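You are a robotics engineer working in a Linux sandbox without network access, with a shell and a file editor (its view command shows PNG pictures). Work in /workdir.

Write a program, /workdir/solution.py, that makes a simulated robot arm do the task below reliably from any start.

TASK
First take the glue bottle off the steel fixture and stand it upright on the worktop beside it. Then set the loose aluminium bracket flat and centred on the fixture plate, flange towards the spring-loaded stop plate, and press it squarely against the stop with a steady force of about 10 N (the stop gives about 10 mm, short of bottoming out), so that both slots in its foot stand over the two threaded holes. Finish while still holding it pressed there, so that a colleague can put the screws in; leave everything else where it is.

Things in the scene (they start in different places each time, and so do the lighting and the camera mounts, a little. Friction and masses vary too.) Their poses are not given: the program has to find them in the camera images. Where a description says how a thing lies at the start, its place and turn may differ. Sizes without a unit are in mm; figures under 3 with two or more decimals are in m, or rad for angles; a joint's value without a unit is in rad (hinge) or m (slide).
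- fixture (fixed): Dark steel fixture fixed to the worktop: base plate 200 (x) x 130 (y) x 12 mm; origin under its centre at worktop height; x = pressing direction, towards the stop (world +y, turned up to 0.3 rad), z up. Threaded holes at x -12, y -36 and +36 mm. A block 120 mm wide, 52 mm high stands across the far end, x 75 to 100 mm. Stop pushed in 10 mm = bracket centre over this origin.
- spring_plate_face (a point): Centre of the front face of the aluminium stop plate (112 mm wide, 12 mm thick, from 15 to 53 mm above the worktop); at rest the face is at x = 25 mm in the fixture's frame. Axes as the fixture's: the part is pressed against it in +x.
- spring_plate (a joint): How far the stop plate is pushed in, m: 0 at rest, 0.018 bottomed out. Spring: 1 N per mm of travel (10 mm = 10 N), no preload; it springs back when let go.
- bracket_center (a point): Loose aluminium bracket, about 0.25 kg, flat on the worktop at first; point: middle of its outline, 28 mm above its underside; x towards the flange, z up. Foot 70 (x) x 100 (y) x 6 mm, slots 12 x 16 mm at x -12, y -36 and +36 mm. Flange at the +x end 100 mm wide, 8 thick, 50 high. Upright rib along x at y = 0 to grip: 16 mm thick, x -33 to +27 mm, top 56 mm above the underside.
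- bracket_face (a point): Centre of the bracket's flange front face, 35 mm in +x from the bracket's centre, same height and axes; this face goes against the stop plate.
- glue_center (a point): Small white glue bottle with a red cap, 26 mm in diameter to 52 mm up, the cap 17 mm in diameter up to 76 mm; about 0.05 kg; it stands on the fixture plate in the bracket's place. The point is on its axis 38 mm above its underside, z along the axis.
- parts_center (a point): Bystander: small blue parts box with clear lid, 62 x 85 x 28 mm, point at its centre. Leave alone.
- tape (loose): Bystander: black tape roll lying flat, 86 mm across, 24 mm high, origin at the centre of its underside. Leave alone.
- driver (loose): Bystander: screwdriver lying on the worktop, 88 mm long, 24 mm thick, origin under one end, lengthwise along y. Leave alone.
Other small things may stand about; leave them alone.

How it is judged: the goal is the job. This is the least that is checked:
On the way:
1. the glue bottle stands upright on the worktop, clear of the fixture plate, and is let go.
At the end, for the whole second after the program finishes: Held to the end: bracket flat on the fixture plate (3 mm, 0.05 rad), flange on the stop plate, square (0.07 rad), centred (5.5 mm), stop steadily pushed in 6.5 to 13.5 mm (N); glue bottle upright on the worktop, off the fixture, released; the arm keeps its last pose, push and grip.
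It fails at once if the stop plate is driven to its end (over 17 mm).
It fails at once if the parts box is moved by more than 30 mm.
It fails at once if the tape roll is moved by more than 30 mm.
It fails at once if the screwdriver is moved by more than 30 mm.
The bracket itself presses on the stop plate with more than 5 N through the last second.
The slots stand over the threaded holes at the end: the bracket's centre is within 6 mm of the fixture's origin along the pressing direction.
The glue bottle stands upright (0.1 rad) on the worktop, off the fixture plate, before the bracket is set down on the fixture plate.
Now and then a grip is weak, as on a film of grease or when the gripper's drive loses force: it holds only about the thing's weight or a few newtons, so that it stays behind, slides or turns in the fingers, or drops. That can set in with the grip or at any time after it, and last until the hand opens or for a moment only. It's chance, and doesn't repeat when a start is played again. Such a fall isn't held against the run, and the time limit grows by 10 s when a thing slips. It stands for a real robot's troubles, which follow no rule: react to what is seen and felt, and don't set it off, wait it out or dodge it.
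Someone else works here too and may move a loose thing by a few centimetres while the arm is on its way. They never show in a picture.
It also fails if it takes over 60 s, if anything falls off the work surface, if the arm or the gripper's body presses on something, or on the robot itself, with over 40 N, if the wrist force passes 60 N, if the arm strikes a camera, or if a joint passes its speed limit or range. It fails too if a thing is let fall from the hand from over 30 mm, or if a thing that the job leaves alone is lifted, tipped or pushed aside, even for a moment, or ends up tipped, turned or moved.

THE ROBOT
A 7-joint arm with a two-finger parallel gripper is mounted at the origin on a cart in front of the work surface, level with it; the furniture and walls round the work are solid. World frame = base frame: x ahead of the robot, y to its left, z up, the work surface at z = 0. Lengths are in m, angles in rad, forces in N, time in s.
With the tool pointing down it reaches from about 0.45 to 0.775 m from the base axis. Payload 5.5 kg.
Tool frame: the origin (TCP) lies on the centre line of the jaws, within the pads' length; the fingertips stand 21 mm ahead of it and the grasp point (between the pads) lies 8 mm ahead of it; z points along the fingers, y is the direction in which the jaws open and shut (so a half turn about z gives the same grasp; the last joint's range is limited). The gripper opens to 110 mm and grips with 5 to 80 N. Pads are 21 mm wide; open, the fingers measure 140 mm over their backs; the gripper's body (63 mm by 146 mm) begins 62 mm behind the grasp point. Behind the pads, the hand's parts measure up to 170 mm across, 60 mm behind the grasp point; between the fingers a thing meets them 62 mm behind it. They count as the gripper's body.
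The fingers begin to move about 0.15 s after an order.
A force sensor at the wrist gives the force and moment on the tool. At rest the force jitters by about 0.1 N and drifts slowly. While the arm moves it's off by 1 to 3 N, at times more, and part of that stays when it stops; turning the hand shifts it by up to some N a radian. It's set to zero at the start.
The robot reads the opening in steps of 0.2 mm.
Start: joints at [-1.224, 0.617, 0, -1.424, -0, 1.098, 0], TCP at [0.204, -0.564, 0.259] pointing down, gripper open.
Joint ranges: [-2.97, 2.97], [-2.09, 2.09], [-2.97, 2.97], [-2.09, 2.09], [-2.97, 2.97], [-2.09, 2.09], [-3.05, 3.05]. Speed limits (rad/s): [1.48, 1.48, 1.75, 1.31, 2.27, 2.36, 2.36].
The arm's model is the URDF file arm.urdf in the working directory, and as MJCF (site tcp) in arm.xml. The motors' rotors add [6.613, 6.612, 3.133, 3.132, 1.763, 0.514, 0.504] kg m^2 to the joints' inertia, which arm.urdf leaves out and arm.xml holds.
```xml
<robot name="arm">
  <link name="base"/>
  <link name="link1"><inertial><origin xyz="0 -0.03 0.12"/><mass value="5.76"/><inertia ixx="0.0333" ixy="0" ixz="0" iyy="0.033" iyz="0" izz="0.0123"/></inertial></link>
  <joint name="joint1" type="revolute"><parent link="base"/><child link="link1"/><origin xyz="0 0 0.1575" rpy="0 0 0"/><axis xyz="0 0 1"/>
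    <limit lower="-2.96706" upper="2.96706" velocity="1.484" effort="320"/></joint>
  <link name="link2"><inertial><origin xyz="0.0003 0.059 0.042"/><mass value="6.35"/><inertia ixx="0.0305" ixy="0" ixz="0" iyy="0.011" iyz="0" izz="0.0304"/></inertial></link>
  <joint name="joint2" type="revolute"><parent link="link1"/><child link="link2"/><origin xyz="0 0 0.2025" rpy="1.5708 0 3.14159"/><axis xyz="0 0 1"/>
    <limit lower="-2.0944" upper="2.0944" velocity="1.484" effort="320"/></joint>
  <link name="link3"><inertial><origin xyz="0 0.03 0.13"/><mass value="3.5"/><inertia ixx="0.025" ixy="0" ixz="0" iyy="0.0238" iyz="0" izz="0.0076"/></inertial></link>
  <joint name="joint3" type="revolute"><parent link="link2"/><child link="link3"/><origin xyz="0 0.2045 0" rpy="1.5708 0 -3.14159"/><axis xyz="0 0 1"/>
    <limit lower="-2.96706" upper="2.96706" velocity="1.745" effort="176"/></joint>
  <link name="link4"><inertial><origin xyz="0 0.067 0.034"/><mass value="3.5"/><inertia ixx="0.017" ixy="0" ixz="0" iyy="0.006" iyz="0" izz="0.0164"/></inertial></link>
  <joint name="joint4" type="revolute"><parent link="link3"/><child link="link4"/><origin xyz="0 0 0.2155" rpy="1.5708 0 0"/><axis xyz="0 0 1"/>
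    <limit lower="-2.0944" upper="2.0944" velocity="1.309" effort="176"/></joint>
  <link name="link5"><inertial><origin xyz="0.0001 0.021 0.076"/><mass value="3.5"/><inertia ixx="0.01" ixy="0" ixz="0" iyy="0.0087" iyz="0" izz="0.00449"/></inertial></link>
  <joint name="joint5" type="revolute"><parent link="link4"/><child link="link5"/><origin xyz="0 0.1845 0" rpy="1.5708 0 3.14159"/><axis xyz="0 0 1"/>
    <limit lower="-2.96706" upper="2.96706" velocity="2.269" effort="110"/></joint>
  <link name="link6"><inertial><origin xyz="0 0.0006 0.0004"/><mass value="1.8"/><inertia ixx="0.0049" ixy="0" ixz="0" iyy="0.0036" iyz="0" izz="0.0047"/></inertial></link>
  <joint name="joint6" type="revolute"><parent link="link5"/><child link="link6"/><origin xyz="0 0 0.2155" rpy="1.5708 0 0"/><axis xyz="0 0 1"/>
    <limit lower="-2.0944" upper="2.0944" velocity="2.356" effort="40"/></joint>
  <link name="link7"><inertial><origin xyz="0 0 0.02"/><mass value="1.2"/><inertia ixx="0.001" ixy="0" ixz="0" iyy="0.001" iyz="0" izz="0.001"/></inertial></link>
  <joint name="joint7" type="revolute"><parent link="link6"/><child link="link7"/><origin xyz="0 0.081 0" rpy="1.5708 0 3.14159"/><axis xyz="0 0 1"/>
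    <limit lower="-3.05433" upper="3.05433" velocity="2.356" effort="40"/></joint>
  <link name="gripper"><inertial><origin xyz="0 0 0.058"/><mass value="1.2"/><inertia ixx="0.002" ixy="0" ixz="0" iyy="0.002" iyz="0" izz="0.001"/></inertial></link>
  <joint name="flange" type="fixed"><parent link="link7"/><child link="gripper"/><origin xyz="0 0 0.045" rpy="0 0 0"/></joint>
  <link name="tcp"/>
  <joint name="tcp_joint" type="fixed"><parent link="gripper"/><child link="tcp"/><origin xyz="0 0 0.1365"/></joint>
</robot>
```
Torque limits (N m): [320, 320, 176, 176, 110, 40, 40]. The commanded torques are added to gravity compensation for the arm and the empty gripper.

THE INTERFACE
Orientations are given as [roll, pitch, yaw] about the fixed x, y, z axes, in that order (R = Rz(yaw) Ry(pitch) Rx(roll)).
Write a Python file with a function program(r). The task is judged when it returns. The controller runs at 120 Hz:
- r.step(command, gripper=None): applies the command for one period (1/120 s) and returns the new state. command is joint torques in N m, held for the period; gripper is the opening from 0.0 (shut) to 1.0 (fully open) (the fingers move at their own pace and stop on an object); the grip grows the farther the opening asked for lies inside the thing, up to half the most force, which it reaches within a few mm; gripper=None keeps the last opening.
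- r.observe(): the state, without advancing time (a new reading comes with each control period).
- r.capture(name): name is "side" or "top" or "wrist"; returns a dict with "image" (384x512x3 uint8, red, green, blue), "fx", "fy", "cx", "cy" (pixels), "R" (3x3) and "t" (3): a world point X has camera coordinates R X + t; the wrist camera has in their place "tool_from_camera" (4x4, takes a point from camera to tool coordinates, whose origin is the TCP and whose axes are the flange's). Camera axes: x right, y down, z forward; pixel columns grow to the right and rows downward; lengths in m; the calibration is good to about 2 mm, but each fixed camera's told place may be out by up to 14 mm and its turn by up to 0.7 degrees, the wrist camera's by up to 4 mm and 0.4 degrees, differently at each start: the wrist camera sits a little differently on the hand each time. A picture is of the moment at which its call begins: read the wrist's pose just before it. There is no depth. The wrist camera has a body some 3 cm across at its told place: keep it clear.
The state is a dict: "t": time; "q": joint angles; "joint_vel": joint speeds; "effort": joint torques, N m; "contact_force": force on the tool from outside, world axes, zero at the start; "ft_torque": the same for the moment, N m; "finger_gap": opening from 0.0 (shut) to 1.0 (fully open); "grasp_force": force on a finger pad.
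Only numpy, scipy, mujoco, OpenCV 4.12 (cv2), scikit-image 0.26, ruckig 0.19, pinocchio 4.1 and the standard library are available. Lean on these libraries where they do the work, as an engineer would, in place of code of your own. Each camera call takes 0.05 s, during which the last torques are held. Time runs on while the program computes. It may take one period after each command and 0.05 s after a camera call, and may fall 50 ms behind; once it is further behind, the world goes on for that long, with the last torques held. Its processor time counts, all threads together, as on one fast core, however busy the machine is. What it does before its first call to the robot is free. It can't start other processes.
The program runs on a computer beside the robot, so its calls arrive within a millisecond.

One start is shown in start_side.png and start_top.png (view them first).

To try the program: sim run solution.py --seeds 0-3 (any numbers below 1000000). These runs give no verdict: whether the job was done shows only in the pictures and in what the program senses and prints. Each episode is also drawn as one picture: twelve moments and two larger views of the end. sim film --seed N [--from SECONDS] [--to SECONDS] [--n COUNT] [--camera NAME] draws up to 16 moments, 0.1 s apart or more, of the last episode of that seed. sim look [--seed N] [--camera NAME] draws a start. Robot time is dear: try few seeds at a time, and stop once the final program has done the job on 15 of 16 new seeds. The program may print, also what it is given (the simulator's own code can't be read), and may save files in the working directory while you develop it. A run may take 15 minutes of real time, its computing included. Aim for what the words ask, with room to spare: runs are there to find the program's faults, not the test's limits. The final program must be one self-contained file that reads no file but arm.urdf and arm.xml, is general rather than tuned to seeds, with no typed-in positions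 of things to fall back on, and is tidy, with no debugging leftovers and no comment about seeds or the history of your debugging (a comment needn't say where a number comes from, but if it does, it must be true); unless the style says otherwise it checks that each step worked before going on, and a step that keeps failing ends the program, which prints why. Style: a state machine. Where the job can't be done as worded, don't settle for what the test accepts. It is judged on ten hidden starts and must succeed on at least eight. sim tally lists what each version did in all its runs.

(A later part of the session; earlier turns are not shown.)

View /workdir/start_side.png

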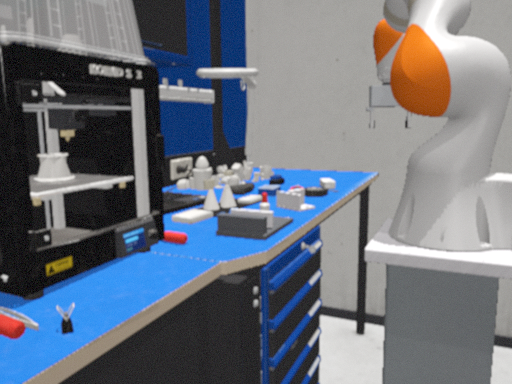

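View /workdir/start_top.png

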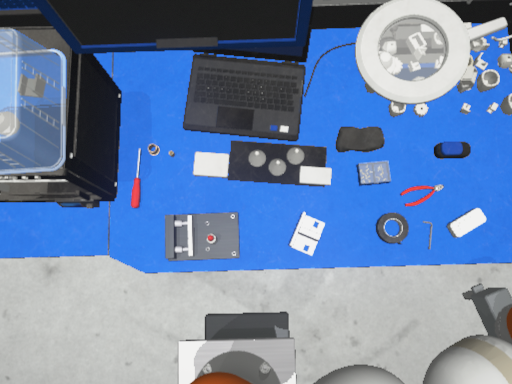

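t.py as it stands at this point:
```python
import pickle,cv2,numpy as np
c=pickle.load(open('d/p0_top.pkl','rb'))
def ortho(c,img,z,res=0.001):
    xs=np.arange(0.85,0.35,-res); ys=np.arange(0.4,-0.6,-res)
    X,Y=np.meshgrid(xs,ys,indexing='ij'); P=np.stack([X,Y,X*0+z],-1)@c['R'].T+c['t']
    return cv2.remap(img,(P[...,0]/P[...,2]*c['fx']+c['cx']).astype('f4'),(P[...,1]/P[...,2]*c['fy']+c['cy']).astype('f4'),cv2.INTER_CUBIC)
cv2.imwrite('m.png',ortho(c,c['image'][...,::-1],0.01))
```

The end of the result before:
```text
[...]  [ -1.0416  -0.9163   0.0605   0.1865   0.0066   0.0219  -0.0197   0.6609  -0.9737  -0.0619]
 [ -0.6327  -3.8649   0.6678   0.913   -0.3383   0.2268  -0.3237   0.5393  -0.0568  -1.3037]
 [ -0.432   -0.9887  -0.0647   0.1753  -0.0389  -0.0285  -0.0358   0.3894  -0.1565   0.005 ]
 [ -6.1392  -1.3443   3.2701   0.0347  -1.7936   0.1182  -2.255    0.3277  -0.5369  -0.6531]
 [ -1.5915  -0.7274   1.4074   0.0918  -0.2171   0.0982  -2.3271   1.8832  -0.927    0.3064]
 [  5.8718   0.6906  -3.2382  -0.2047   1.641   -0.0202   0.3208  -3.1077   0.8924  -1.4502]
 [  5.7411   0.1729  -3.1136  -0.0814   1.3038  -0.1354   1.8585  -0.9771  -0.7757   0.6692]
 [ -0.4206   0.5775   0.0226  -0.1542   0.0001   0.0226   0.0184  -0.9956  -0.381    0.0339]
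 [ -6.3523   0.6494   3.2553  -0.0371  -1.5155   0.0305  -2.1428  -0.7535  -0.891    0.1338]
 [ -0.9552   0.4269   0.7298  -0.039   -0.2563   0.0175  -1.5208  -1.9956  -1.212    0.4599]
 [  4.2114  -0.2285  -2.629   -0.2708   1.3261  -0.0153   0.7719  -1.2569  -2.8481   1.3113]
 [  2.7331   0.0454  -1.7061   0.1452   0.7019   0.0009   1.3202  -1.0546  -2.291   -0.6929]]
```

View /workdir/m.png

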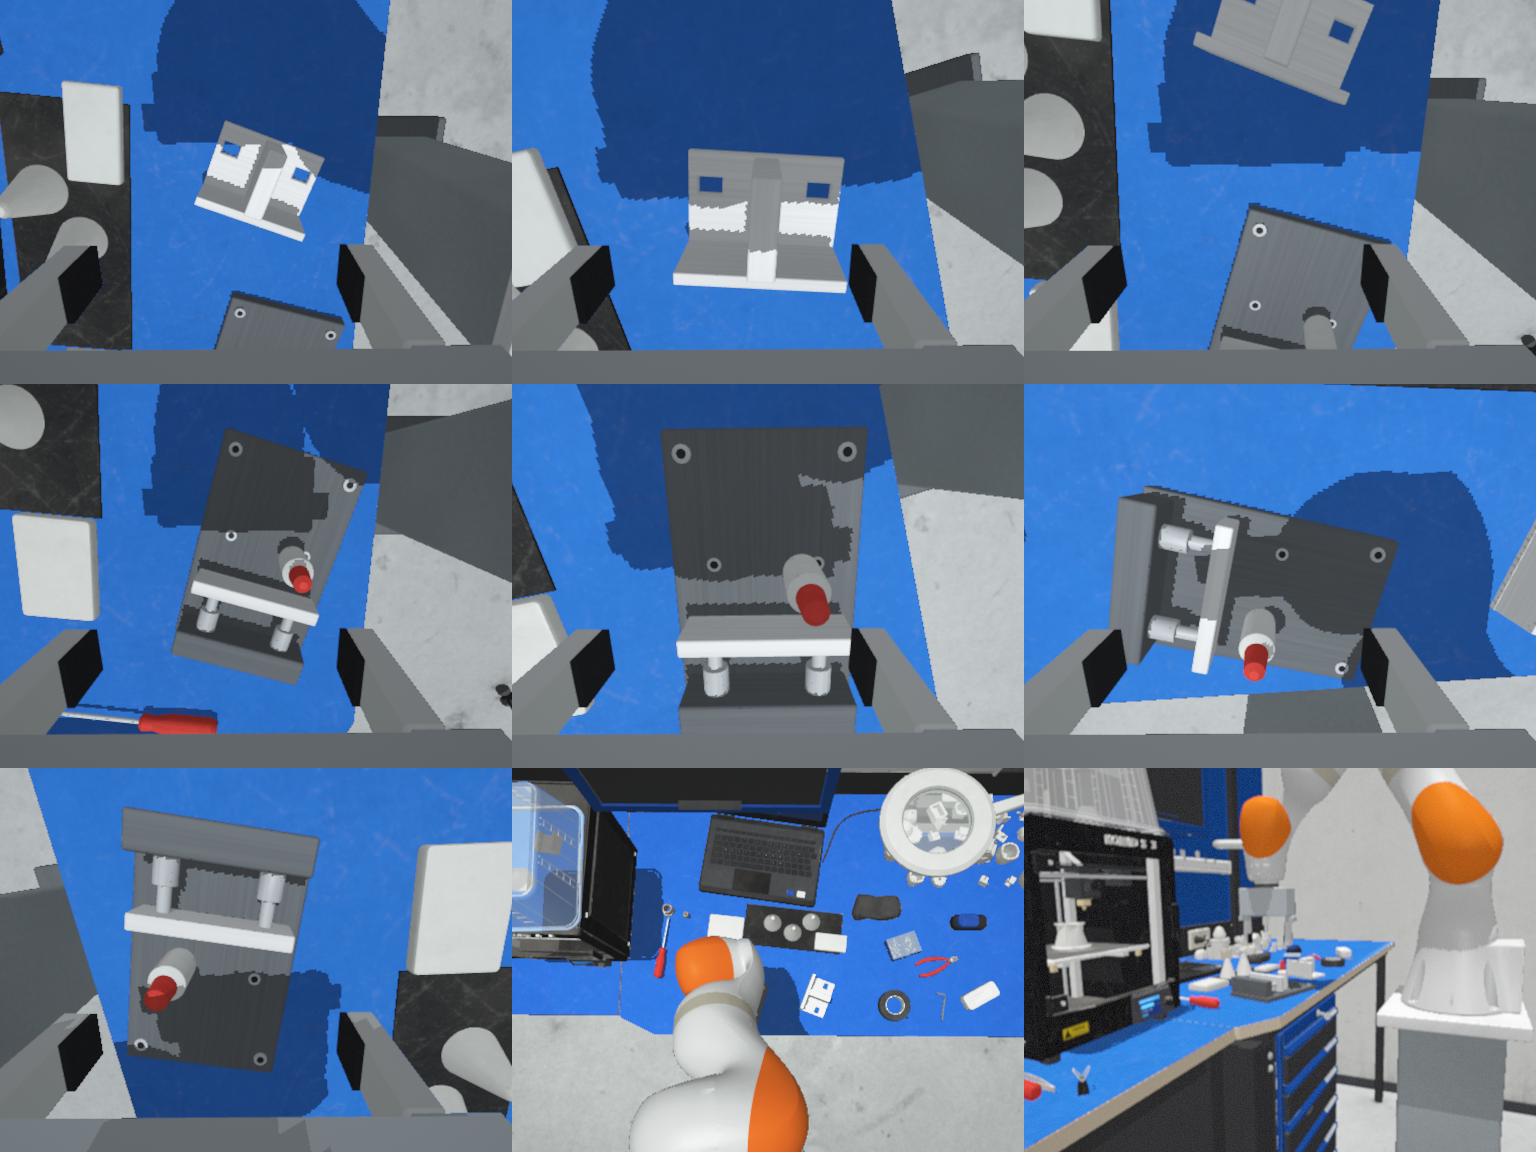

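```bash
cd /workdir; for s in $(seq 6 29); do sim look --seed $s --camera top >/dev/null; done; python -c "
import cv2,numpy as np,pickle
ims=[cv2.imread(f'pics/look_{i}.png')[120:290,90:474] for i in range(8,32)]
cv2.imwrite('m.png',np.vstack([np.hstack(ims[i:i+4]) for i in range(0,24,4)]))
C,L=pickle.load(open('d/p1.pkl','rb'))
z=lambda i,x,y:cv2.resize(C[i]['image'][y:y+160,x:x+200,::-1],None,fx=4,fy=4,interpolation=cv2.INTER_NEAREST)
cv2.imwrite('m2.png',np.vstack([np.hstack([z(5,170,150),z(6,130,150)]),np.hstack([z(2,150,140),z(7,110,150)])]))"
```

View /workdir/m.png

View /workdir/m2.png

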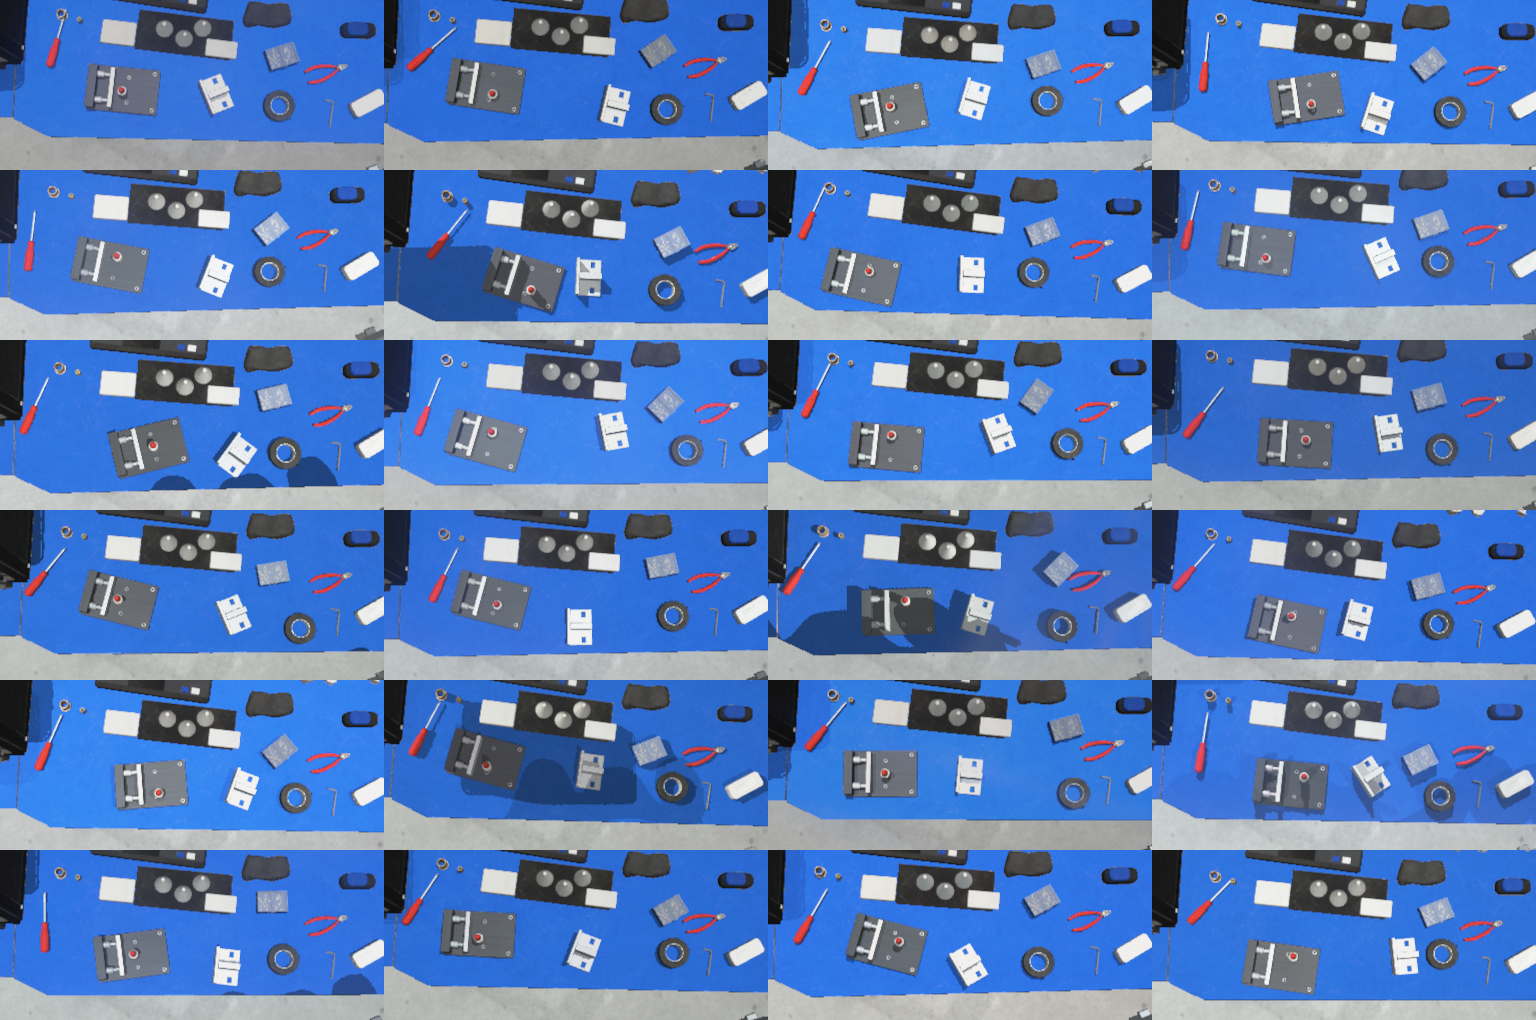

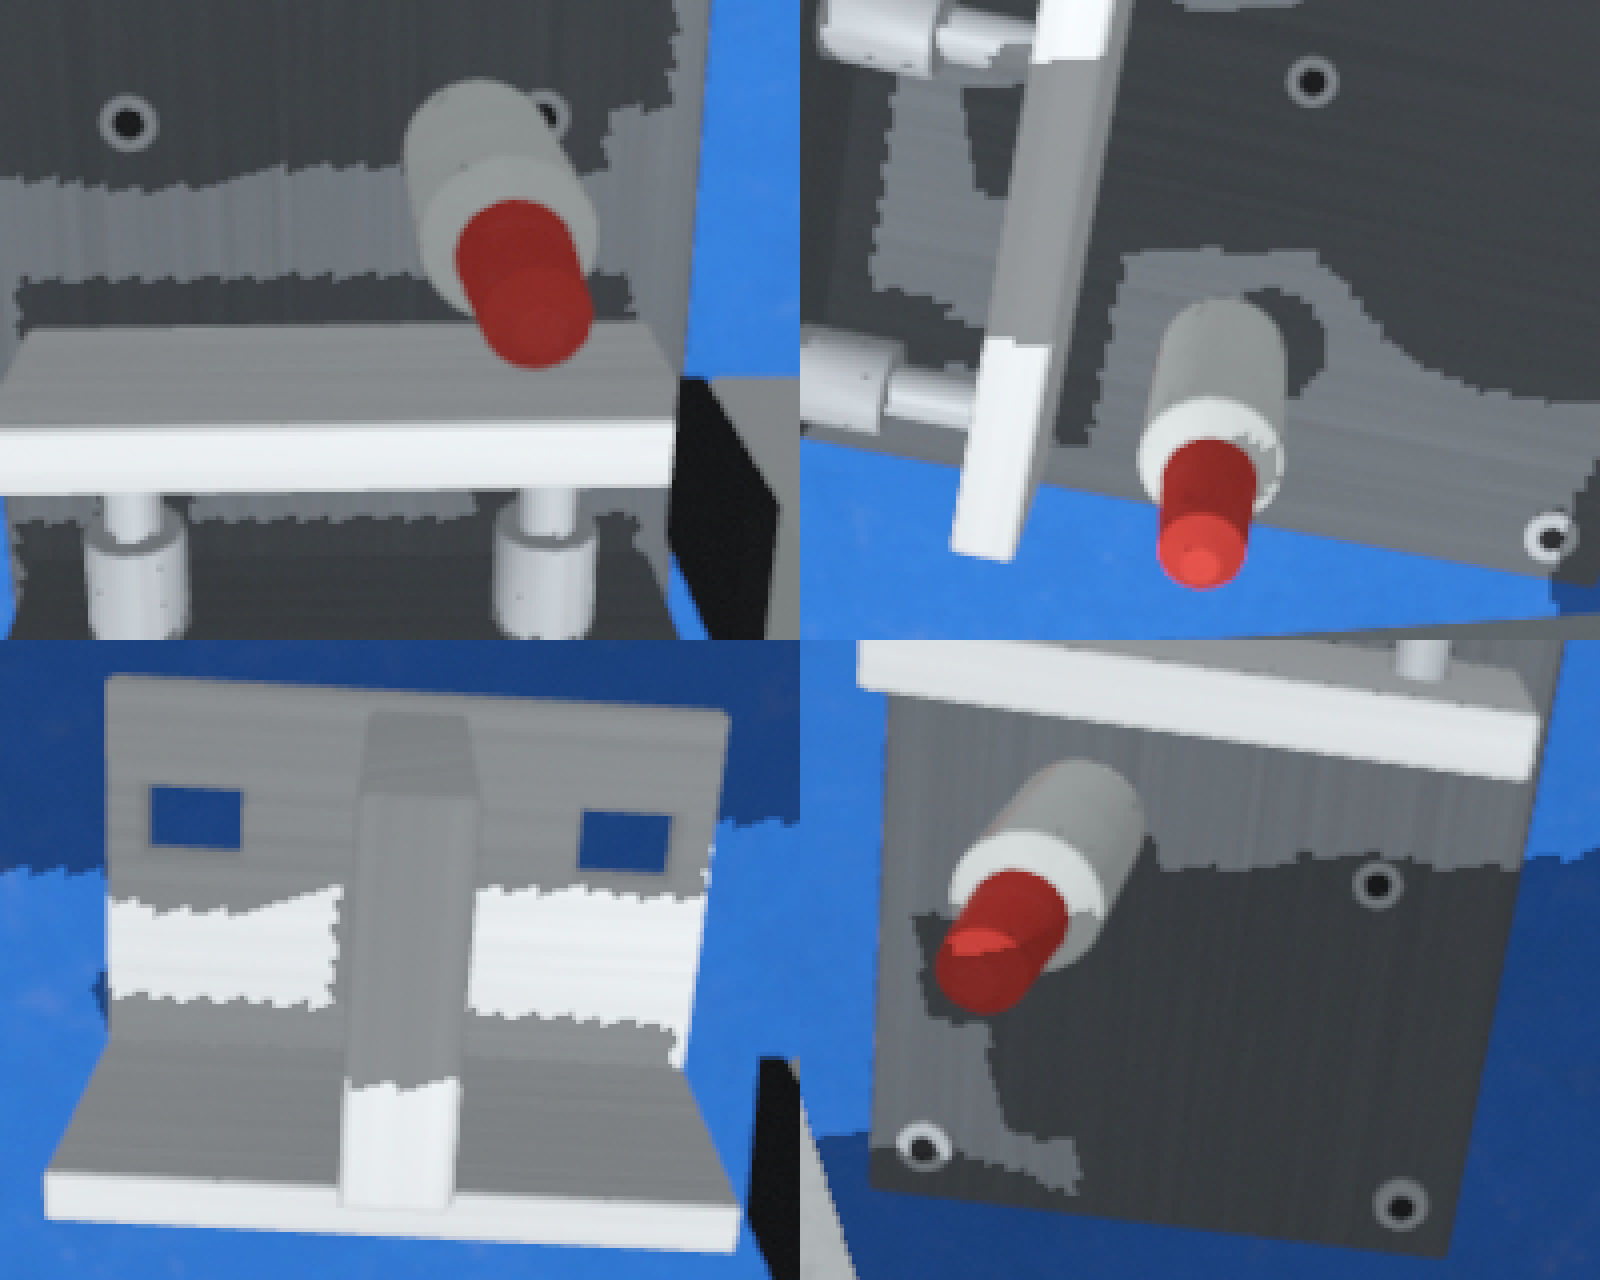

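```bash
cd /workdir; cat > part1.py <<'E'
"""Clear the glue bottle off the fixture, then hold the bracket against the stop.

The job is a state machine (class Job).  The top camera gives rough places and
the free worktop; the wrist camera, calibrated on the fixture, gives exact poses
by fitting the known outlines of the parts.  Poses are 4x4 matrices, in metres.
"""
import itertools

import cv2
import mujoco
import numpy as np
import ruckig
from scipy.interpolate import CubicSpline
from scipy.optimize import least_squares
from scipy.spatial.transform import Rotation

cv2.setNumThreads(1)

DT = 1 / 120
MM = 1e-3
JAW_SPAN = 110 * MM
PLATE_TOP = 12 * MM
PLATE_HALF = np.array([100, 65]) * MM


# ------------------------------------------------------------------ geometry

def pose(xyz=(0, 0, 0), rotvec=(0, 0, 0)):
    T = np.eye(4)
    T[:3, :3] = cv2.Rodrigues(np.array(rotvec, float))[0]
    T[:3, 3] = xyz
    return T


def level(x, y, z, yaw=0.0):
    return pose((x, y, z), (0, 0, yaw))


def pointing_down(x, y, z, yaw=0.0):
    return level(x, y, z, yaw) @ np.diag([1.0, -1.0, -1.0, 1.0])


def raised(T, dz):
    return level(0, 0, dz) @ T


def inv(T):
    return np.linalg.inv(T)


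def apply(T, points):
    return np.asarray(points) @ T[:3, :3].T + T[:3, 3]


def rotvec_of(R):
    return Rotation.from_matrix(R).as_rotvec()


def yaw_of(T):
    return np.arctan2(T[1, 0], T[0, 0])


def tilt_of(T):
    return np.arccos(np.clip(T[2, 2], -1, 1))


def distance(A, B):
    return np.linalg.norm(A[:3, 3] - B[:3, 3])


def box(x, y, z):
    return np.array(list(itertools.product(x, y, z))) * MM


def lathe(*rings):
    """Corners of a convex solid of revolution, from (radius, height) pairs in mm."""
    a = np.linspace(0, 2 * np.pi, 20, endpoint=False)
    return np.vstack([np.c_[r * np.cos(a), r * np.sin(a), np.full_like(a, z)]
                      for r, z in rings]) * MM


# A shape is a list of convex pieces, each with the image cue that is higher
# inside it than outside.  Origins are in the middle of the underside.
FIXTURE = [("grey", box((-100, 100), (-65, 65), (0, 12))),
           ("grey", box((75, 100), (-60, 60), (12, 52))),
           ("grey", box((25, 37), (-56, 56), (15, 53)))]
BRACKET = [("bright", box(*extent)) for extent in (
    ((-35, -18), (-50, 50), (0, 6)), ((-6, 35), (-50, 50), (0, 6)),
    ((-18, -6), (-50, -44), (0, 6)), ((-18, -6), (44, 50), (0, 6)),
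    ((-18, -6), (-28, 28), (0, 6)),
    ((27, 35), (-50, 50), (0, 50)), ((-33, 27), (-8, 8), (6, 56)))]
BOTTLE = [("bright", lathe((13, 0), (13, 52))),
          ("red", lathe((8.5, 52), (6.5, 72), (3, 76)))]
CAP_CENTRE = np.array([0, 0, 63]) * MM


def hand_pieces(gap):
    """Padded outline of the gripper's body and fingers in the tool frame."""
    half = gap / 2 / MM
    fingers = [np.vstack([box((-13, 13), (s * (half - 1), s * (half + 13)), (23,)),
                          box((-19, 19), (s * (half - 1), s * (half + 22)), (-54,))])
               for s in (-1, 1)]
    return fingers + [box((-35, 35), (-90, 90), (-53, -90))]


# -------------------------------------------------------------------- vision

class View:
    """One picture with its camera, and the colour cues drawn from it."""

    def __init__(self, shot, mount, tool=np.eye(4), gap=None):
        self.rgb = shot["image"].astype(np.float32)
        self.focal = np.array([shot["fx"], shot["fy"]])
        self.centre = np.array([shot["cx"], shot["cy"]])
        self.mount, self.tool = mount, tool
        red, green, blue = cv2.split(self.rgb)
        self.blueness = (blue - red) / (blue + red + 20)
        self.cues = {"grey": -0.6 * self.blueness,
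                     "bright": 0.5 * np.log(red + 10) - self.blueness,
                     "red": np.maximum(red - np.maximum(green, blue), 0) / (red + 20)}
        self.hidden = np.ones(red.shape, np.uint8)
        self.hidden[4:-4, 4:-4] = 0
        if gap is not None:
            for piece in hand_pieces(gap):
                fill_hull(self.hidden, self.project(apply(tool, piece)))

    @property
    def camera(self):
        return self.tool @ self.mount

    def project(self, points, camera=None):
        camera = self.camera if camera is None else camera
        local = (points - camera[:3, 3]) @ camera[:3, :3]
        return local[..., :2] / np.maximum(local[..., 2:], 0.01) * self.focal + self.centre

    def ray(self, pixel):
        direction = self.camera[:3, :3] @ np.append((pixel - self.centre) / self.focal, 1)
        return self.camera[:3, 3], direction / np.linalg.norm(direction)

    def on_plane(self, pixel, z):
        origin, direction = self.ray(pixel)
        return origin + direction * (z - origin[2]) / direction[2]

    def red_blobs(self):
        """(centre, area) of each red patch, in pixels."""
        mask = (self.cues["red"] > 0.3).astype(np.uint8)
        _, _, stats, centres = cv2.connectedComponentsWithStats(mask)
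        return [(c, a) for c, a in zip(centres[1:], stats[1:, cv2.CC_STAT_AREA]) if a > 30]


def fill_hull(mask, pixels):
    hull = cv2.convexHull(np.round(pixels * 16).astype(np.int32))
    cv2.fillConvexPoly(mask, hull, 1, shift=4)


def sample(image, pixels, outside=0):
    """Image values at a two-dimensional array of pixel positions."""
    return cv2.remap(image, pixels.astype(np.float32), None, cv2.INTER_LINEAR,
                     borderMode=cv2.BORDER_CONSTANT, borderValue=outside)


def outline(view, shape, T, spacing=5.0):
    """Visible outline of a shape: per cue, points of the shape and outward image normals."""
    covered = np.zeros_like(view.hidden)
    found = {}
    for cue, corners in shape:
        pixels = view.project(apply(T, corners))
        fill_hull(covered, pixels)
        start = cv2.convexHull(pixels.astype(np.float32), returnPoints=False)[:, 0]
        end = np.roll(start, -1)
        sides = pixels[end] - pixels[start]
        lengths = np.linalg.norm(sides, axis=1) + 1e-9
        total = np.cumsum(lengths)
        along = np.arange(0, total[-1], max(spacing, total[-1] / 300))
        k = np.searchsorted(total, along, side="right")
        back = ((total[k] - along) / lengths[k])[:, None]
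        points = corners[start[k]] * back + corners[end[k]] * (1 - back)
        normals = np.c_[sides[k, 1], -sides[k, 0]] / lengths[k, None]
        found.setdefault(cue, []).append(np.hstack([points, normals]))
    for cue, rows in found.items():
        rows = np.vstack(rows)
        points, normals = rows[:, :3], rows[:, 3:]
        beyond = (view.project(apply(T, points)) + 2.5 * normals)[None]
        keep = sample(view.hidden, beyond, outside=1)[0] == 0
        if cue != "red":
            keep &= sample(covered, beyond)[0] == 0
        if keep.any():
            yield cue, points[keep], normals[keep]


def find_edges(view, cue, pixels, normals, reach):
    """Where along each normal the cue drops: (offset in pixels, whether it does)."""
    steps = np.arange(-reach - 3, reach + 4)
    lines = pixels[:, None] + normals[:, None] * steps[:, None]
    profile = sample(view.cues[cue], lines)
    drop = (profile[:, 2:-4] - profile[:, 4:-2]) * (sample(view.hidden, lines, 1)[:, 3:-3] == 0)
    best = np.argmax(drop * (1 - 0.4 * np.abs(steps[3:-3]) / reach), axis=1)
    rows = np.arange(len(best))
    change = np.abs(np.diff(sample(view.rgb, lines), axis=1)).sum(axis=2)
    window = best[:, None] + np.arange(1, 5)
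    weight = change[rows[:, None], window] ** 2 + 1e-6
    offset = (weight * (steps[window] + 0.5)).sum(axis=1) / weight.sum(axis=1)
    return offset, drop[rows, best] > 0.12


def contrast(view, shape, T, candidates, blur):
    """How well the outline seen at pose T stands out when moved to each candidate pose."""
    candidates = np.asarray(candidates)
    scores = [np.zeros((len(candidates), 1))]
    for cue, points, normals in outline(view, shape, T, spacing=9.0):
        image = cv2.blur(view.cues[cue], (blur, blur))
        pixels = view.project(points @ candidates[:, :3, :3].transpose(0, 2, 1)
                              + candidates[:, None, :3, 3])
        step = normals * (0.5 * blur + 0.5)
        drop = sample(image, pixels - step) - sample(image, pixels + step)
        scores.append(np.clip(drop, -0.2, 0.5) * (sample(view.hidden, pixels, 1) == 0))
    return np.hstack(scores).mean(axis=1)


def fit(views, shape, T, freedom, pause, reaches=(8, 4, 2), mount_freedom=(0,) * 6):
    """Fit a shape's outline to the pictures, starting from pose T.

    `freedom` is the expected error of T (shift, then turn, in its own axes), and
    `mount_freedom` that of the wrist camera's mount; a zero holds that axis fixed.
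    Returns the pose, the share of the outline that agrees, and the mount's correction.
    """
    scale = np.r_[freedom, mount_freedom]
    free = np.flatnonzero(scale)
    mounts = [view.mount for view in views]

    def unpack(x):
        delta = np.zeros(12)
        delta[free] = x * scale[free]
        return T @ pose(delta[:3], delta[3:6]), pose(delta[6:9], delta[9:])

    def residuals(x, matches):
        now, correction = unpack(x)
        errors = [(view.project(apply(now, points), view.tool @ mount @ correction) * normals)
                  .sum(axis=1) - seen for view, mount, points, normals, seen in matches]
        return np.concatenate(errors + [0.5 * x])

    x = np.zeros(len(free))
    for reach in reaches:
        now, correction = unpack(x)
        matches, total = [], 0
        for view, mount in zip(views, mounts):
            view.mount = mount @ correction
            for cue, points, normals in outline(view, shape, now):
                pixels = view.project(apply(now, points))
                offset, ok = find_edges(view, cue, pixels, normals, reach)
                seen = (pixels * normals).sum(axis=1) + offset
                matches.append((view, mount, points[ok], normals[ok], seen[ok]))
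                total += len(points)
            pause()
        x = least_squares(residuals, x, args=(matches,), loss="cauchy",
                          f_scale=0.25 * reach, max_nfev=8).x
        pause()
    agreeing = np.sum(np.abs(residuals(x, matches)[:-len(x)]) < 1.2)
    now, correction = unpack(x)
    for view, mount in zip(views, mounts):
        view.mount = mount @ correction
    return now, agreeing / max(total, 25), correction


class Plan:
    """The worktop within reach as a metric map, drawn from one picture."""

    CELL = 2.5 * MM
    XS = np.arange(0.28, 0.80, CELL)
    YS = np.arange(-0.55, 0.42, CELL)
    GRID = np.stack(np.meshgrid(XS, YS, indexing="ij"), axis=-1)

    def __init__(self, view, z):
        pixels = view.project(np.dstack([self.GRID, np.full(self.GRID.shape[:2], z)]))
        self.seen = sample(view.hidden, pixels, outside=1) == 0
        self.solid = np.clip((0.38 - sample(view.blueness, pixels)) / 0.2, 0, 1)
        self.light = sample(view.rgb[..., 0] / 255, pixels)

    def find(self, paint, size, yaws, pause):
        """Best match of a painted part.  paint(x, y) gives (solid, light) weights."""
        n = int(size / self.CELL)
        u, v = np.mgrid[-n:n + 1, -n:n + 1] * self.CELL / MM
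        layers = np.dstack([self.solid - 0.5, self.light * self.solid]).astype(np.float32)
        best = (-np.inf, None)
        for yaw in yaws:
            c, s = np.cos(yaw), np.sin(yaw)
            template = np.dstack(paint(c * u + s * v, c * v - s * u)).astype(np.float32)
            score = cv2.matchTemplate(layers, template, cv2.TM_CCORR)
            i, j = np.unravel_index(score.argmax(), score.shape)
            if score[i, j] > best[0]:
                best = (score[i, j], level(self.XS[i + n], self.YS[j + n], 0, yaw))
            pause()
        return best[1]


def patch(x, y, xs, ys):
    """Weights that average over a rectangle."""
    inside = (x > xs[0]) & (x < xs[1]) & (y > ys[0]) & (y < ys[1])
    return inside / inside.sum()


def paint_fixture(x, y):
    plate = patch(x, y, (-100, 100), (-65, 65))
    rim = (patch(x, y, (-118, 118), (-83, 83)) > 0) & (plate == 0)
    return plate - rim / rim.sum(), 1.5 * (patch(x, y, (26, 40), (-52, 52)) - plate)


def paint_bracket(x, y):
    foot = patch(x, y, (-35, 35), (-50, 50))
    rim = (patch(x, y, (-47, 47), (-62, 62)) > 0) & (foot == 0)
    slots = patch(x, np.abs(y), (-18, -6), (28, 44))
    return 1.5 * foot - rim / rim.sum() - 0.5 * slots, 0.5 * foot
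E
cat > dbg.py <<'E'
def draw(view,items):
    im=cv2.resize(view.rgb.astype(np.uint8)[...,::-1],None,fx=2,fy=2,interpolation=cv2.INTER_LINEAR)
    h=cv2.resize(view.hidden,None,fx=2,fy=2,interpolation=cv2.INTER_NEAREST)>0
    im[h]=im[h]*0.7+np.array([0,40,0])
    for shape,T in items:
        for cue,p,n in outline(view,shape,T):
            for a in view.project(apply(T,p)): cv2.circle(im,tuple(((a*2+.5)*16).astype(int)),20,(0,255,255),-1,cv2.LINE_AA,4)
    return im
E
cat > t.py <<'E'
exec(open('part1.py').read());exec(open('dbg.py').read())
import pickle,time
np.set_printoptions(precision=4,suppress=True,linewidth=150)
C,L=pickle.load(open('d/p1.pkl','rb'))
no=lambda:None
def fixed(c):
    T=np.eye(4);T[:3,:3]=c['R'];T[:3,3]=c['t'];return View(c,inv(T))
def wv(c):
    T=np.eye(4);T[:3,:3]=c['Rt'];T[:3,3]=c['p'];return View(c,c['tool_from_camera'],T,.11)
t=time.time();P=Plan(fixed(C[0]),0.012);print(time.time()-t)
F=P.find(paint_fixture,.145,np.pi/2+np.arange(-.4,.41,.05),no);print(time.time()-t)
B=P.find(paint_bracket,.08,np.arange(0,6.28,.15),no);print(time.time()-t)
print(F[:3,3],yaw_of(F),B[:3,3],yaw_of(B))
V=[wv(c) for c in C[1:8]]
for v in V[3:]:
    t=time.time();T,q,_=fit([v],FIXTURE,F,(.01,.01,0,0,0,.05),no,(30,16,8,4,2));print(T[:3,3],yaw_of(T),q,time.time()-t)
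for idx in ([3,4,5],[4,5],[4,6],[3,4,5,6]):
    V=[wv(c) for c in C[1:8]]
    t=time.time();F2,q,c=fit([V[i] for i in idx],FIXTURE,T,(.01,.01,0,0,0,.05),no,(14,6,3,2),(.003,)*3+(.005,)*3);print(idx,F2[:3,3],yaw_of(F2),q,time.time()-t,c[:3,3],rotvec_of(c[:3,:3]))
for v in V[:3]: v.mount=V[3].mount
for v in V[:3]:
    t=time.time();B2,q,_=fit([v],BRACKET,B,(.01,.01,.003,.03,.03,.1),no,(24,12,6,3,2));print(B2[:3,3],rotvec_of(B2[:3,:3]),q,time.time()-t)
for v in V[3:]:
    c=min(v.red_blobs(),key=lambda b:np.linalg.norm(v.on_plane(b[0],.075)-F2[:3,3]));p=v.on_plane(c[0],.075)
    t=time.time();G,q,_=fit([v],BOTTLE,level(p[0],p[1],.012),(.01,.01,.005,.05,.05,0),no);print(p,G[:3,3],G[:3,2],q,time.time()-t)
ims=[draw(V[i],[(FIXTURE,F2),(BRACKET,B2),(BOTTLE,G)]) for i in (1,4,5,6)]
cv2.imwrite('m.png',np.vstack([np.hstack(ims[:2]),np.hstack(ims[2:])]))
E
OMP_NUM_THREADS=1 python t.py
```

View /workdir/m.png

```text
0.010911226272583008
0.08739233016967773
0.35804319381713867
[0.4525 0.055  0.    ] 1.2707963267948965 [ 0.45   -0.1975  0.    ] 1.2
[0.4429 0.0533 0.    ] 1.2810789923440336 0.8591549295774648 0.0160520076751709
[0.4427 0.0534 0.    ] 1.281610978003583 0.7086614173228346 0.014534950256347656
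[0.4407 0.0498 0.    ] 1.276662675571636 0.7 0.01568317413330078
[0.4436 0.0484 0.    ] 1.2797120535480917 0.7551020408163265 0.014966011047363281
[3, 4, 5] [0.4428 0.0507 0.    ] 1.2832861944410991 0.9610705596107056 0.035650014877319336 [-0.0014 -0.0011 -0.0031] [ 0.0014  0.005  -0.0003]
[4, 5] [0.4427 0.0508 0.    ] 1.281367278432723 0.9629629629629629 0.027821063995361328 [-0.0004 -0.0014 -0.0031] [0.     0.0015 0.0006]
[4, 6] [0.443  0.0508 0.    ] 1.281883671854329 0.989010989010989 0.02547931671142578 [-0.0011 -0.0003 -0.0029] [0.0043 0.0029 0.001 ]
[3, 4, 5, 6] [0.443 0.051 0.   ] 1.2698693170971327 0.9587073608617595 0.05185747146606445 [-0.0005 -0.0002 -0.0029] [0.0041 0.0008 0.0127]
[ 0.4453 -0.1976  0.0032] [ 0.0069 -0.0181  1.1955] 0.9809523809523809 0.020823240280151367
[ 0.4451 -0.1974  0.0021] [ 0.0033 -0.017   1.1965] 0.9774436090225563 0.023380279541015625
[ 0.4439 -0.1974  0.0024] [-0.0042  0.0001  1.1966] 0.9911504424778761 0.019737958908081055
[0.4174 0.0521 0.075 ] [0.4169 0.0526 0.0124] [0.0023 0.0102 0.9999] 0.6666666666666666 0.011451482772827148
[0.4173 0.0522 0.075 ] [0.4173 0.0518 0.0168] [ 0.0011 -0.0093  1.    ] 0.6896551724137931 0.013172626495361328
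[0.4177 0.052  0.075 ] [0.4159 0.0525 0.011 ] [ 0.006  -0.0044  1.    ] 0.8444444444444444 0.012827396392822266
[0.4174 0.052  0.075 ] [0.4173 0.0519 0.0146] [0.0035 0.0013 1.    ] 0.7843137254901961 0.011820554733276367
```

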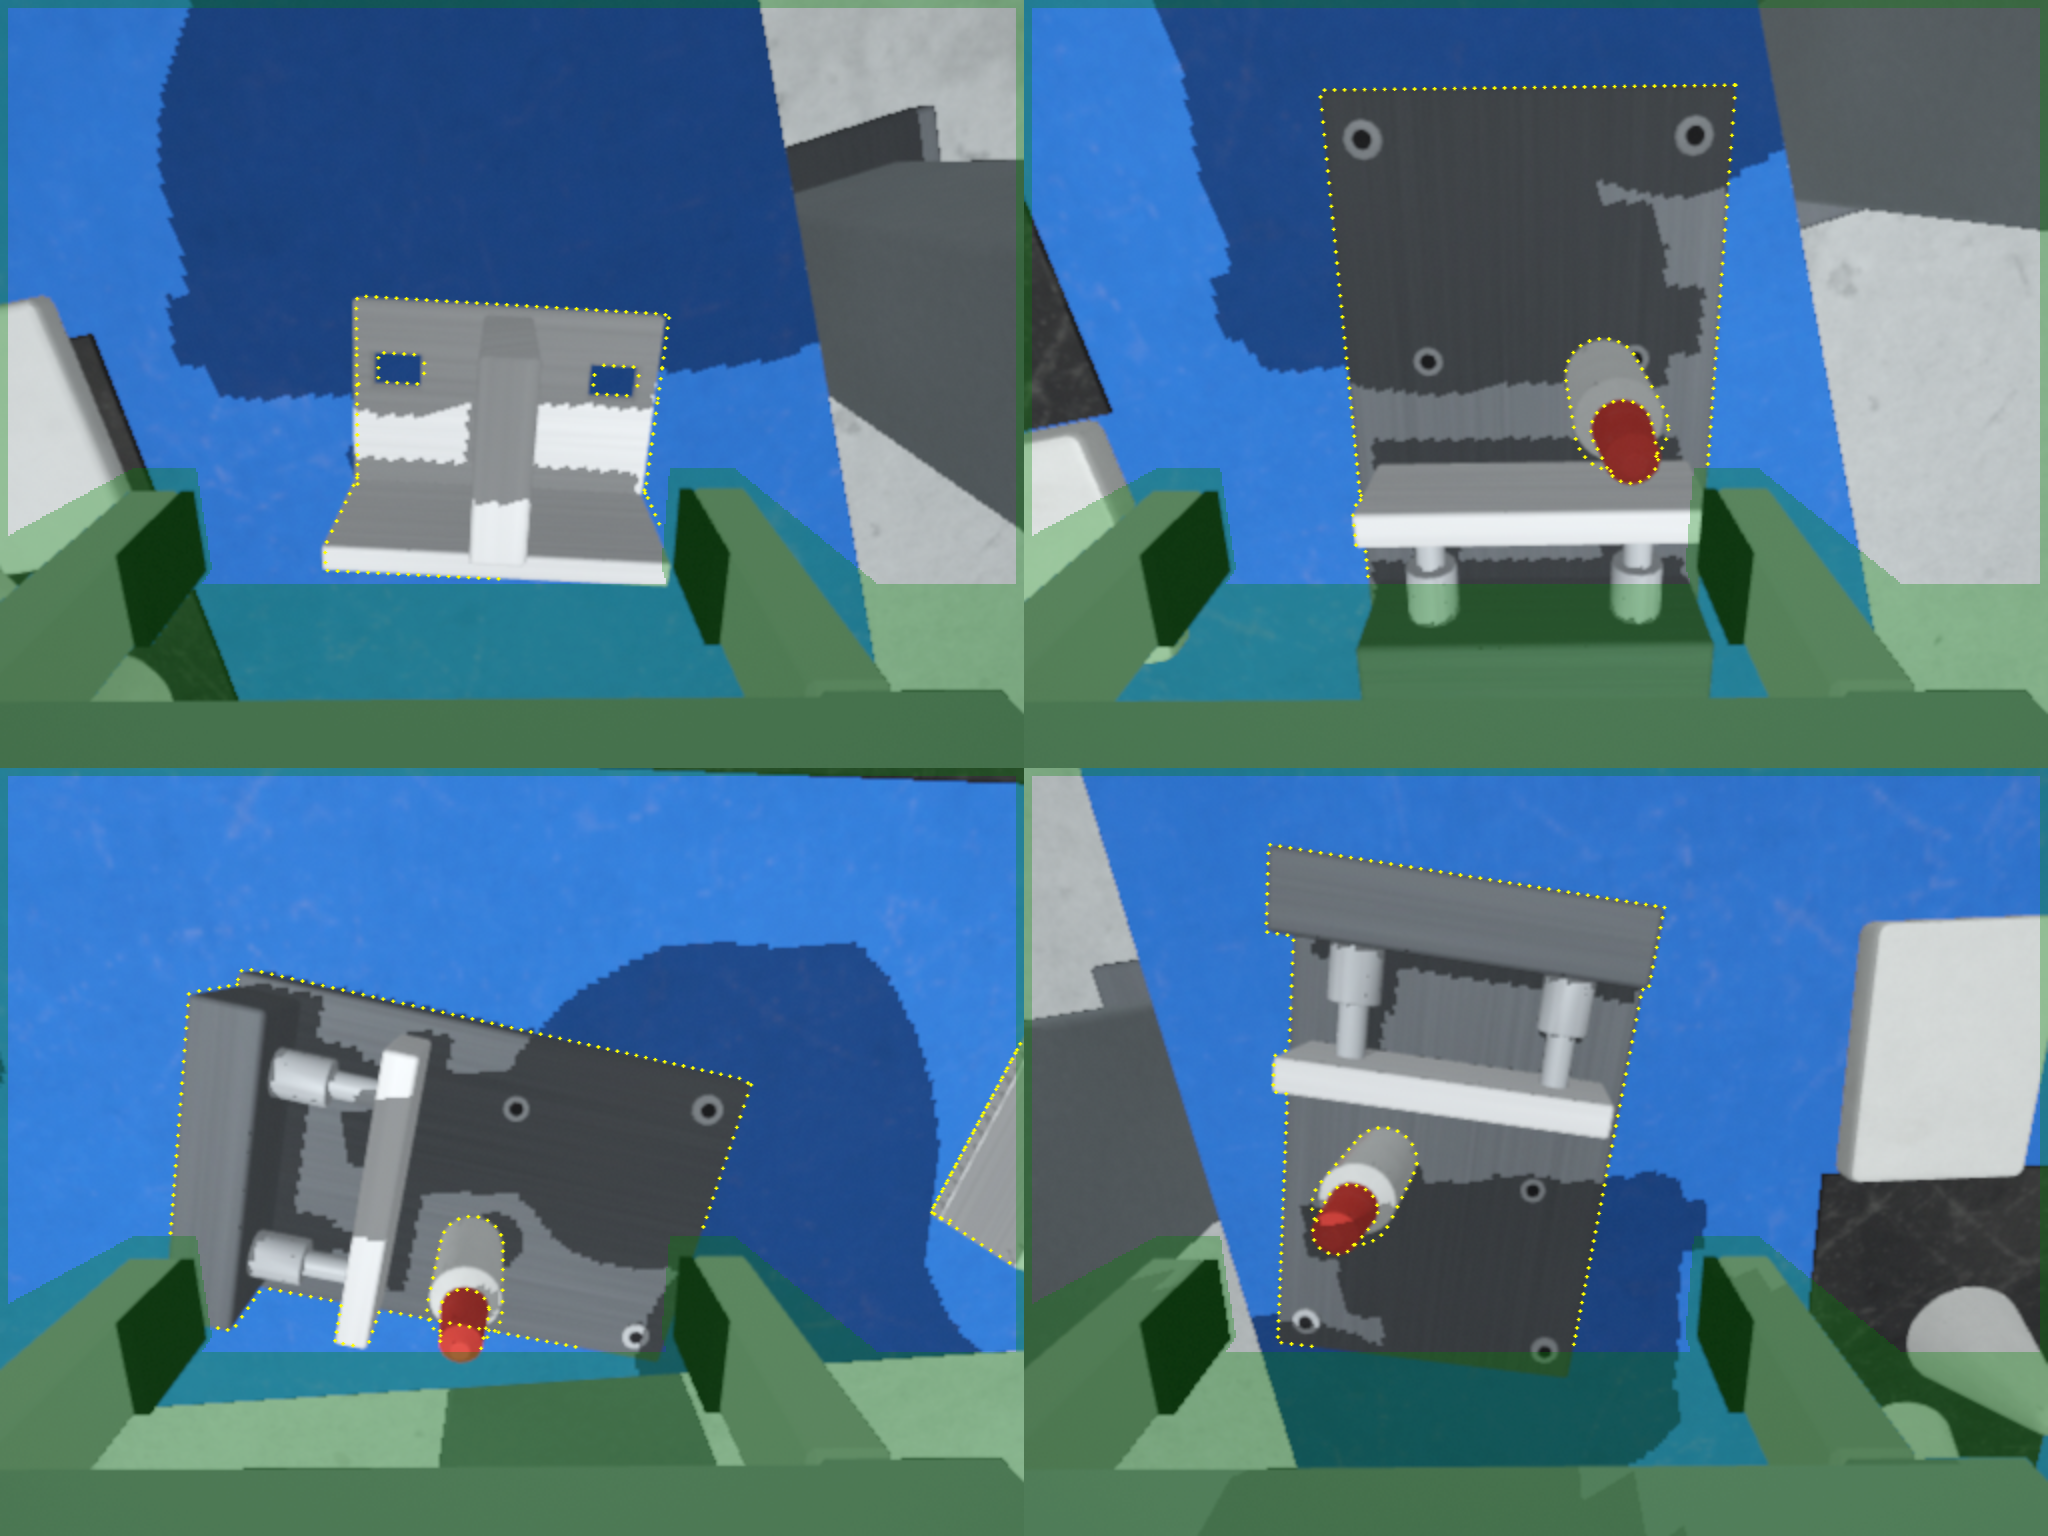

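```bash
cd /workdir; cat > t2.py <<'E'
exec(open('t.py').read())
M0=C[1]['tool_from_camera']
matches=[]
for i,v in enumerate(V):
    for k,(sh,T) in enumerate(((FIXTURE,F2),(BRACKET,B2))):
        if (k==0 and i<2) or (k==1 and i>2): continue
        T,q,_=fit([v],sh,T,(.003,)*3+(.01,)*3,no,(6,3,2))
        for cue,p,n in outline(v,sh,T):
            px=v.project(apply(T,p));o,ok=find_edges(v,cue,px,n,2)
            matches.append((v,k,p[ok],n[ok],(px*n).sum(1)[ok]+o[ok]))
names='fx fy fyaw bx by byaw tx ty tz rx ry rz f k1 cx cy inflF inflB'.split()
def res(x,free):
    d=np.zeros(18);d[free]=x
    Ts=[F2@level(d[0]*MM,d[1]*MM,0,d[2]*.01),level(B2[0,3],B2[1,3],0,yaw_of(B2))@level(d[3]*MM,d[4]*MM,0,d[5]*.01)]
    M=M0@pose(d[6:9]*MM,d[9:12]*.01);out=[]
    for v,k,p,n,s in matches:
        cam=v.tool@M;l=(apply(Ts[k],p)-cam[:3,3])@cam[:3,:3];u=l[:,:2]/l[:,2:]
        u=u*(1+d[13]*.01*(u**2).sum(1,keepdims=True))*v.focal*(1+d[12]*.01)+v.centre+d[14:16]
        out.append((u*n).sum(1)-s+d[16+k]*MM*332/l[:,2])
    return np.concatenate(out+[x*.05])
for ex in ([],[12],[13],[16,17],[12,13],[12,13,14,15],[12,16,17],[12,13,14,15,16,17]):
    free=list(range(12))+ex
    s=least_squares(res,np.zeros(len(free)),args=(free,),loss='cauchy',f_scale=.5)
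    print(round(s.cost,1),np.median(abs(s.fun)).round(3),' '.join(f'{names[i]}={x:.2f}' for i,x in zip(free,s.x)))
E
OMP_NUM_THREADS=1 python t2.py | tail -8
```

```text
46.0 0.208 fx=-0.21 fy=-0.06 fyaw=1.44 bx=0.43 by=-1.41 byaw=1.58 tx=-1.76 ty=-1.30 tz=-2.62 rx=0.10 ry=0.53 rz=-0.10
44.6 0.204 fx=-0.22 fy=-0.07 fyaw=1.38 bx=0.34 by=-1.43 byaw=1.54 tx=-1.92 ty=-1.61 tz=-0.82 rx=0.02 ry=0.59 rz=-0.05 f=-0.73
45.7 0.214 fx=-0.20 fy=-0.04 fyaw=1.42 bx=0.47 by=-1.35 byaw=1.54 tx=-1.76 ty=-1.33 tz=-2.29 rx=0.08 ry=0.53 rz=-0.07 k1=-0.84
28.8 0.135 fx=-0.20 fy=-0.17 fyaw=1.23 bx=0.57 by=-1.30 byaw=1.27 tx=-1.79 ty=-1.03 tz=-1.37 rx=0.22 ry=0.52 rz=0.11 inflF=-0.46 inflB=0.01
43.9 0.196 fx=-0.23 fy=-0.04 fyaw=1.36 bx=0.37 by=-1.36 byaw=1.48 tx=-1.94 ty=-1.60 tz=-0.16 rx=0.02 ry=0.60 rz=-0.03 f=-0.81 k1=-1.22
42.2 0.195 fx=-0.17 fy=-0.04 fyaw=1.23 bx=0.28 by=-1.34 byaw=1.37 tx=-1.94 ty=-1.68 tz=-0.32 rx=-0.47 ry=0.24 rz=0.04 f=-0.78 k1=-0.97 cx=-1.30 cy=1.67
28.6 0.136 fx=-0.19 fy=-0.18 fyaw=1.23 bx=0.61 by=-1.29 byaw=1.26 tx=-1.79 ty=-0.98 tz=-1.87 rx=0.23 ry=0.52 rz=0.11 f=0.24 inflF=-0.49 inflB=0.01
27.0 0.136 fx=-0.17 fy=-0.16 fyaw=1.17 bx=0.58 by=-1.25 byaw=1.21 tx=-1.79 ty=-0.94 tz=-1.78 rx=-0.21 ry=0.36 rz=0.15 f=0.29 k1=-0.88 cx=-0.62 cy=1.61 inflF=-0.48 inflB=0.01
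```

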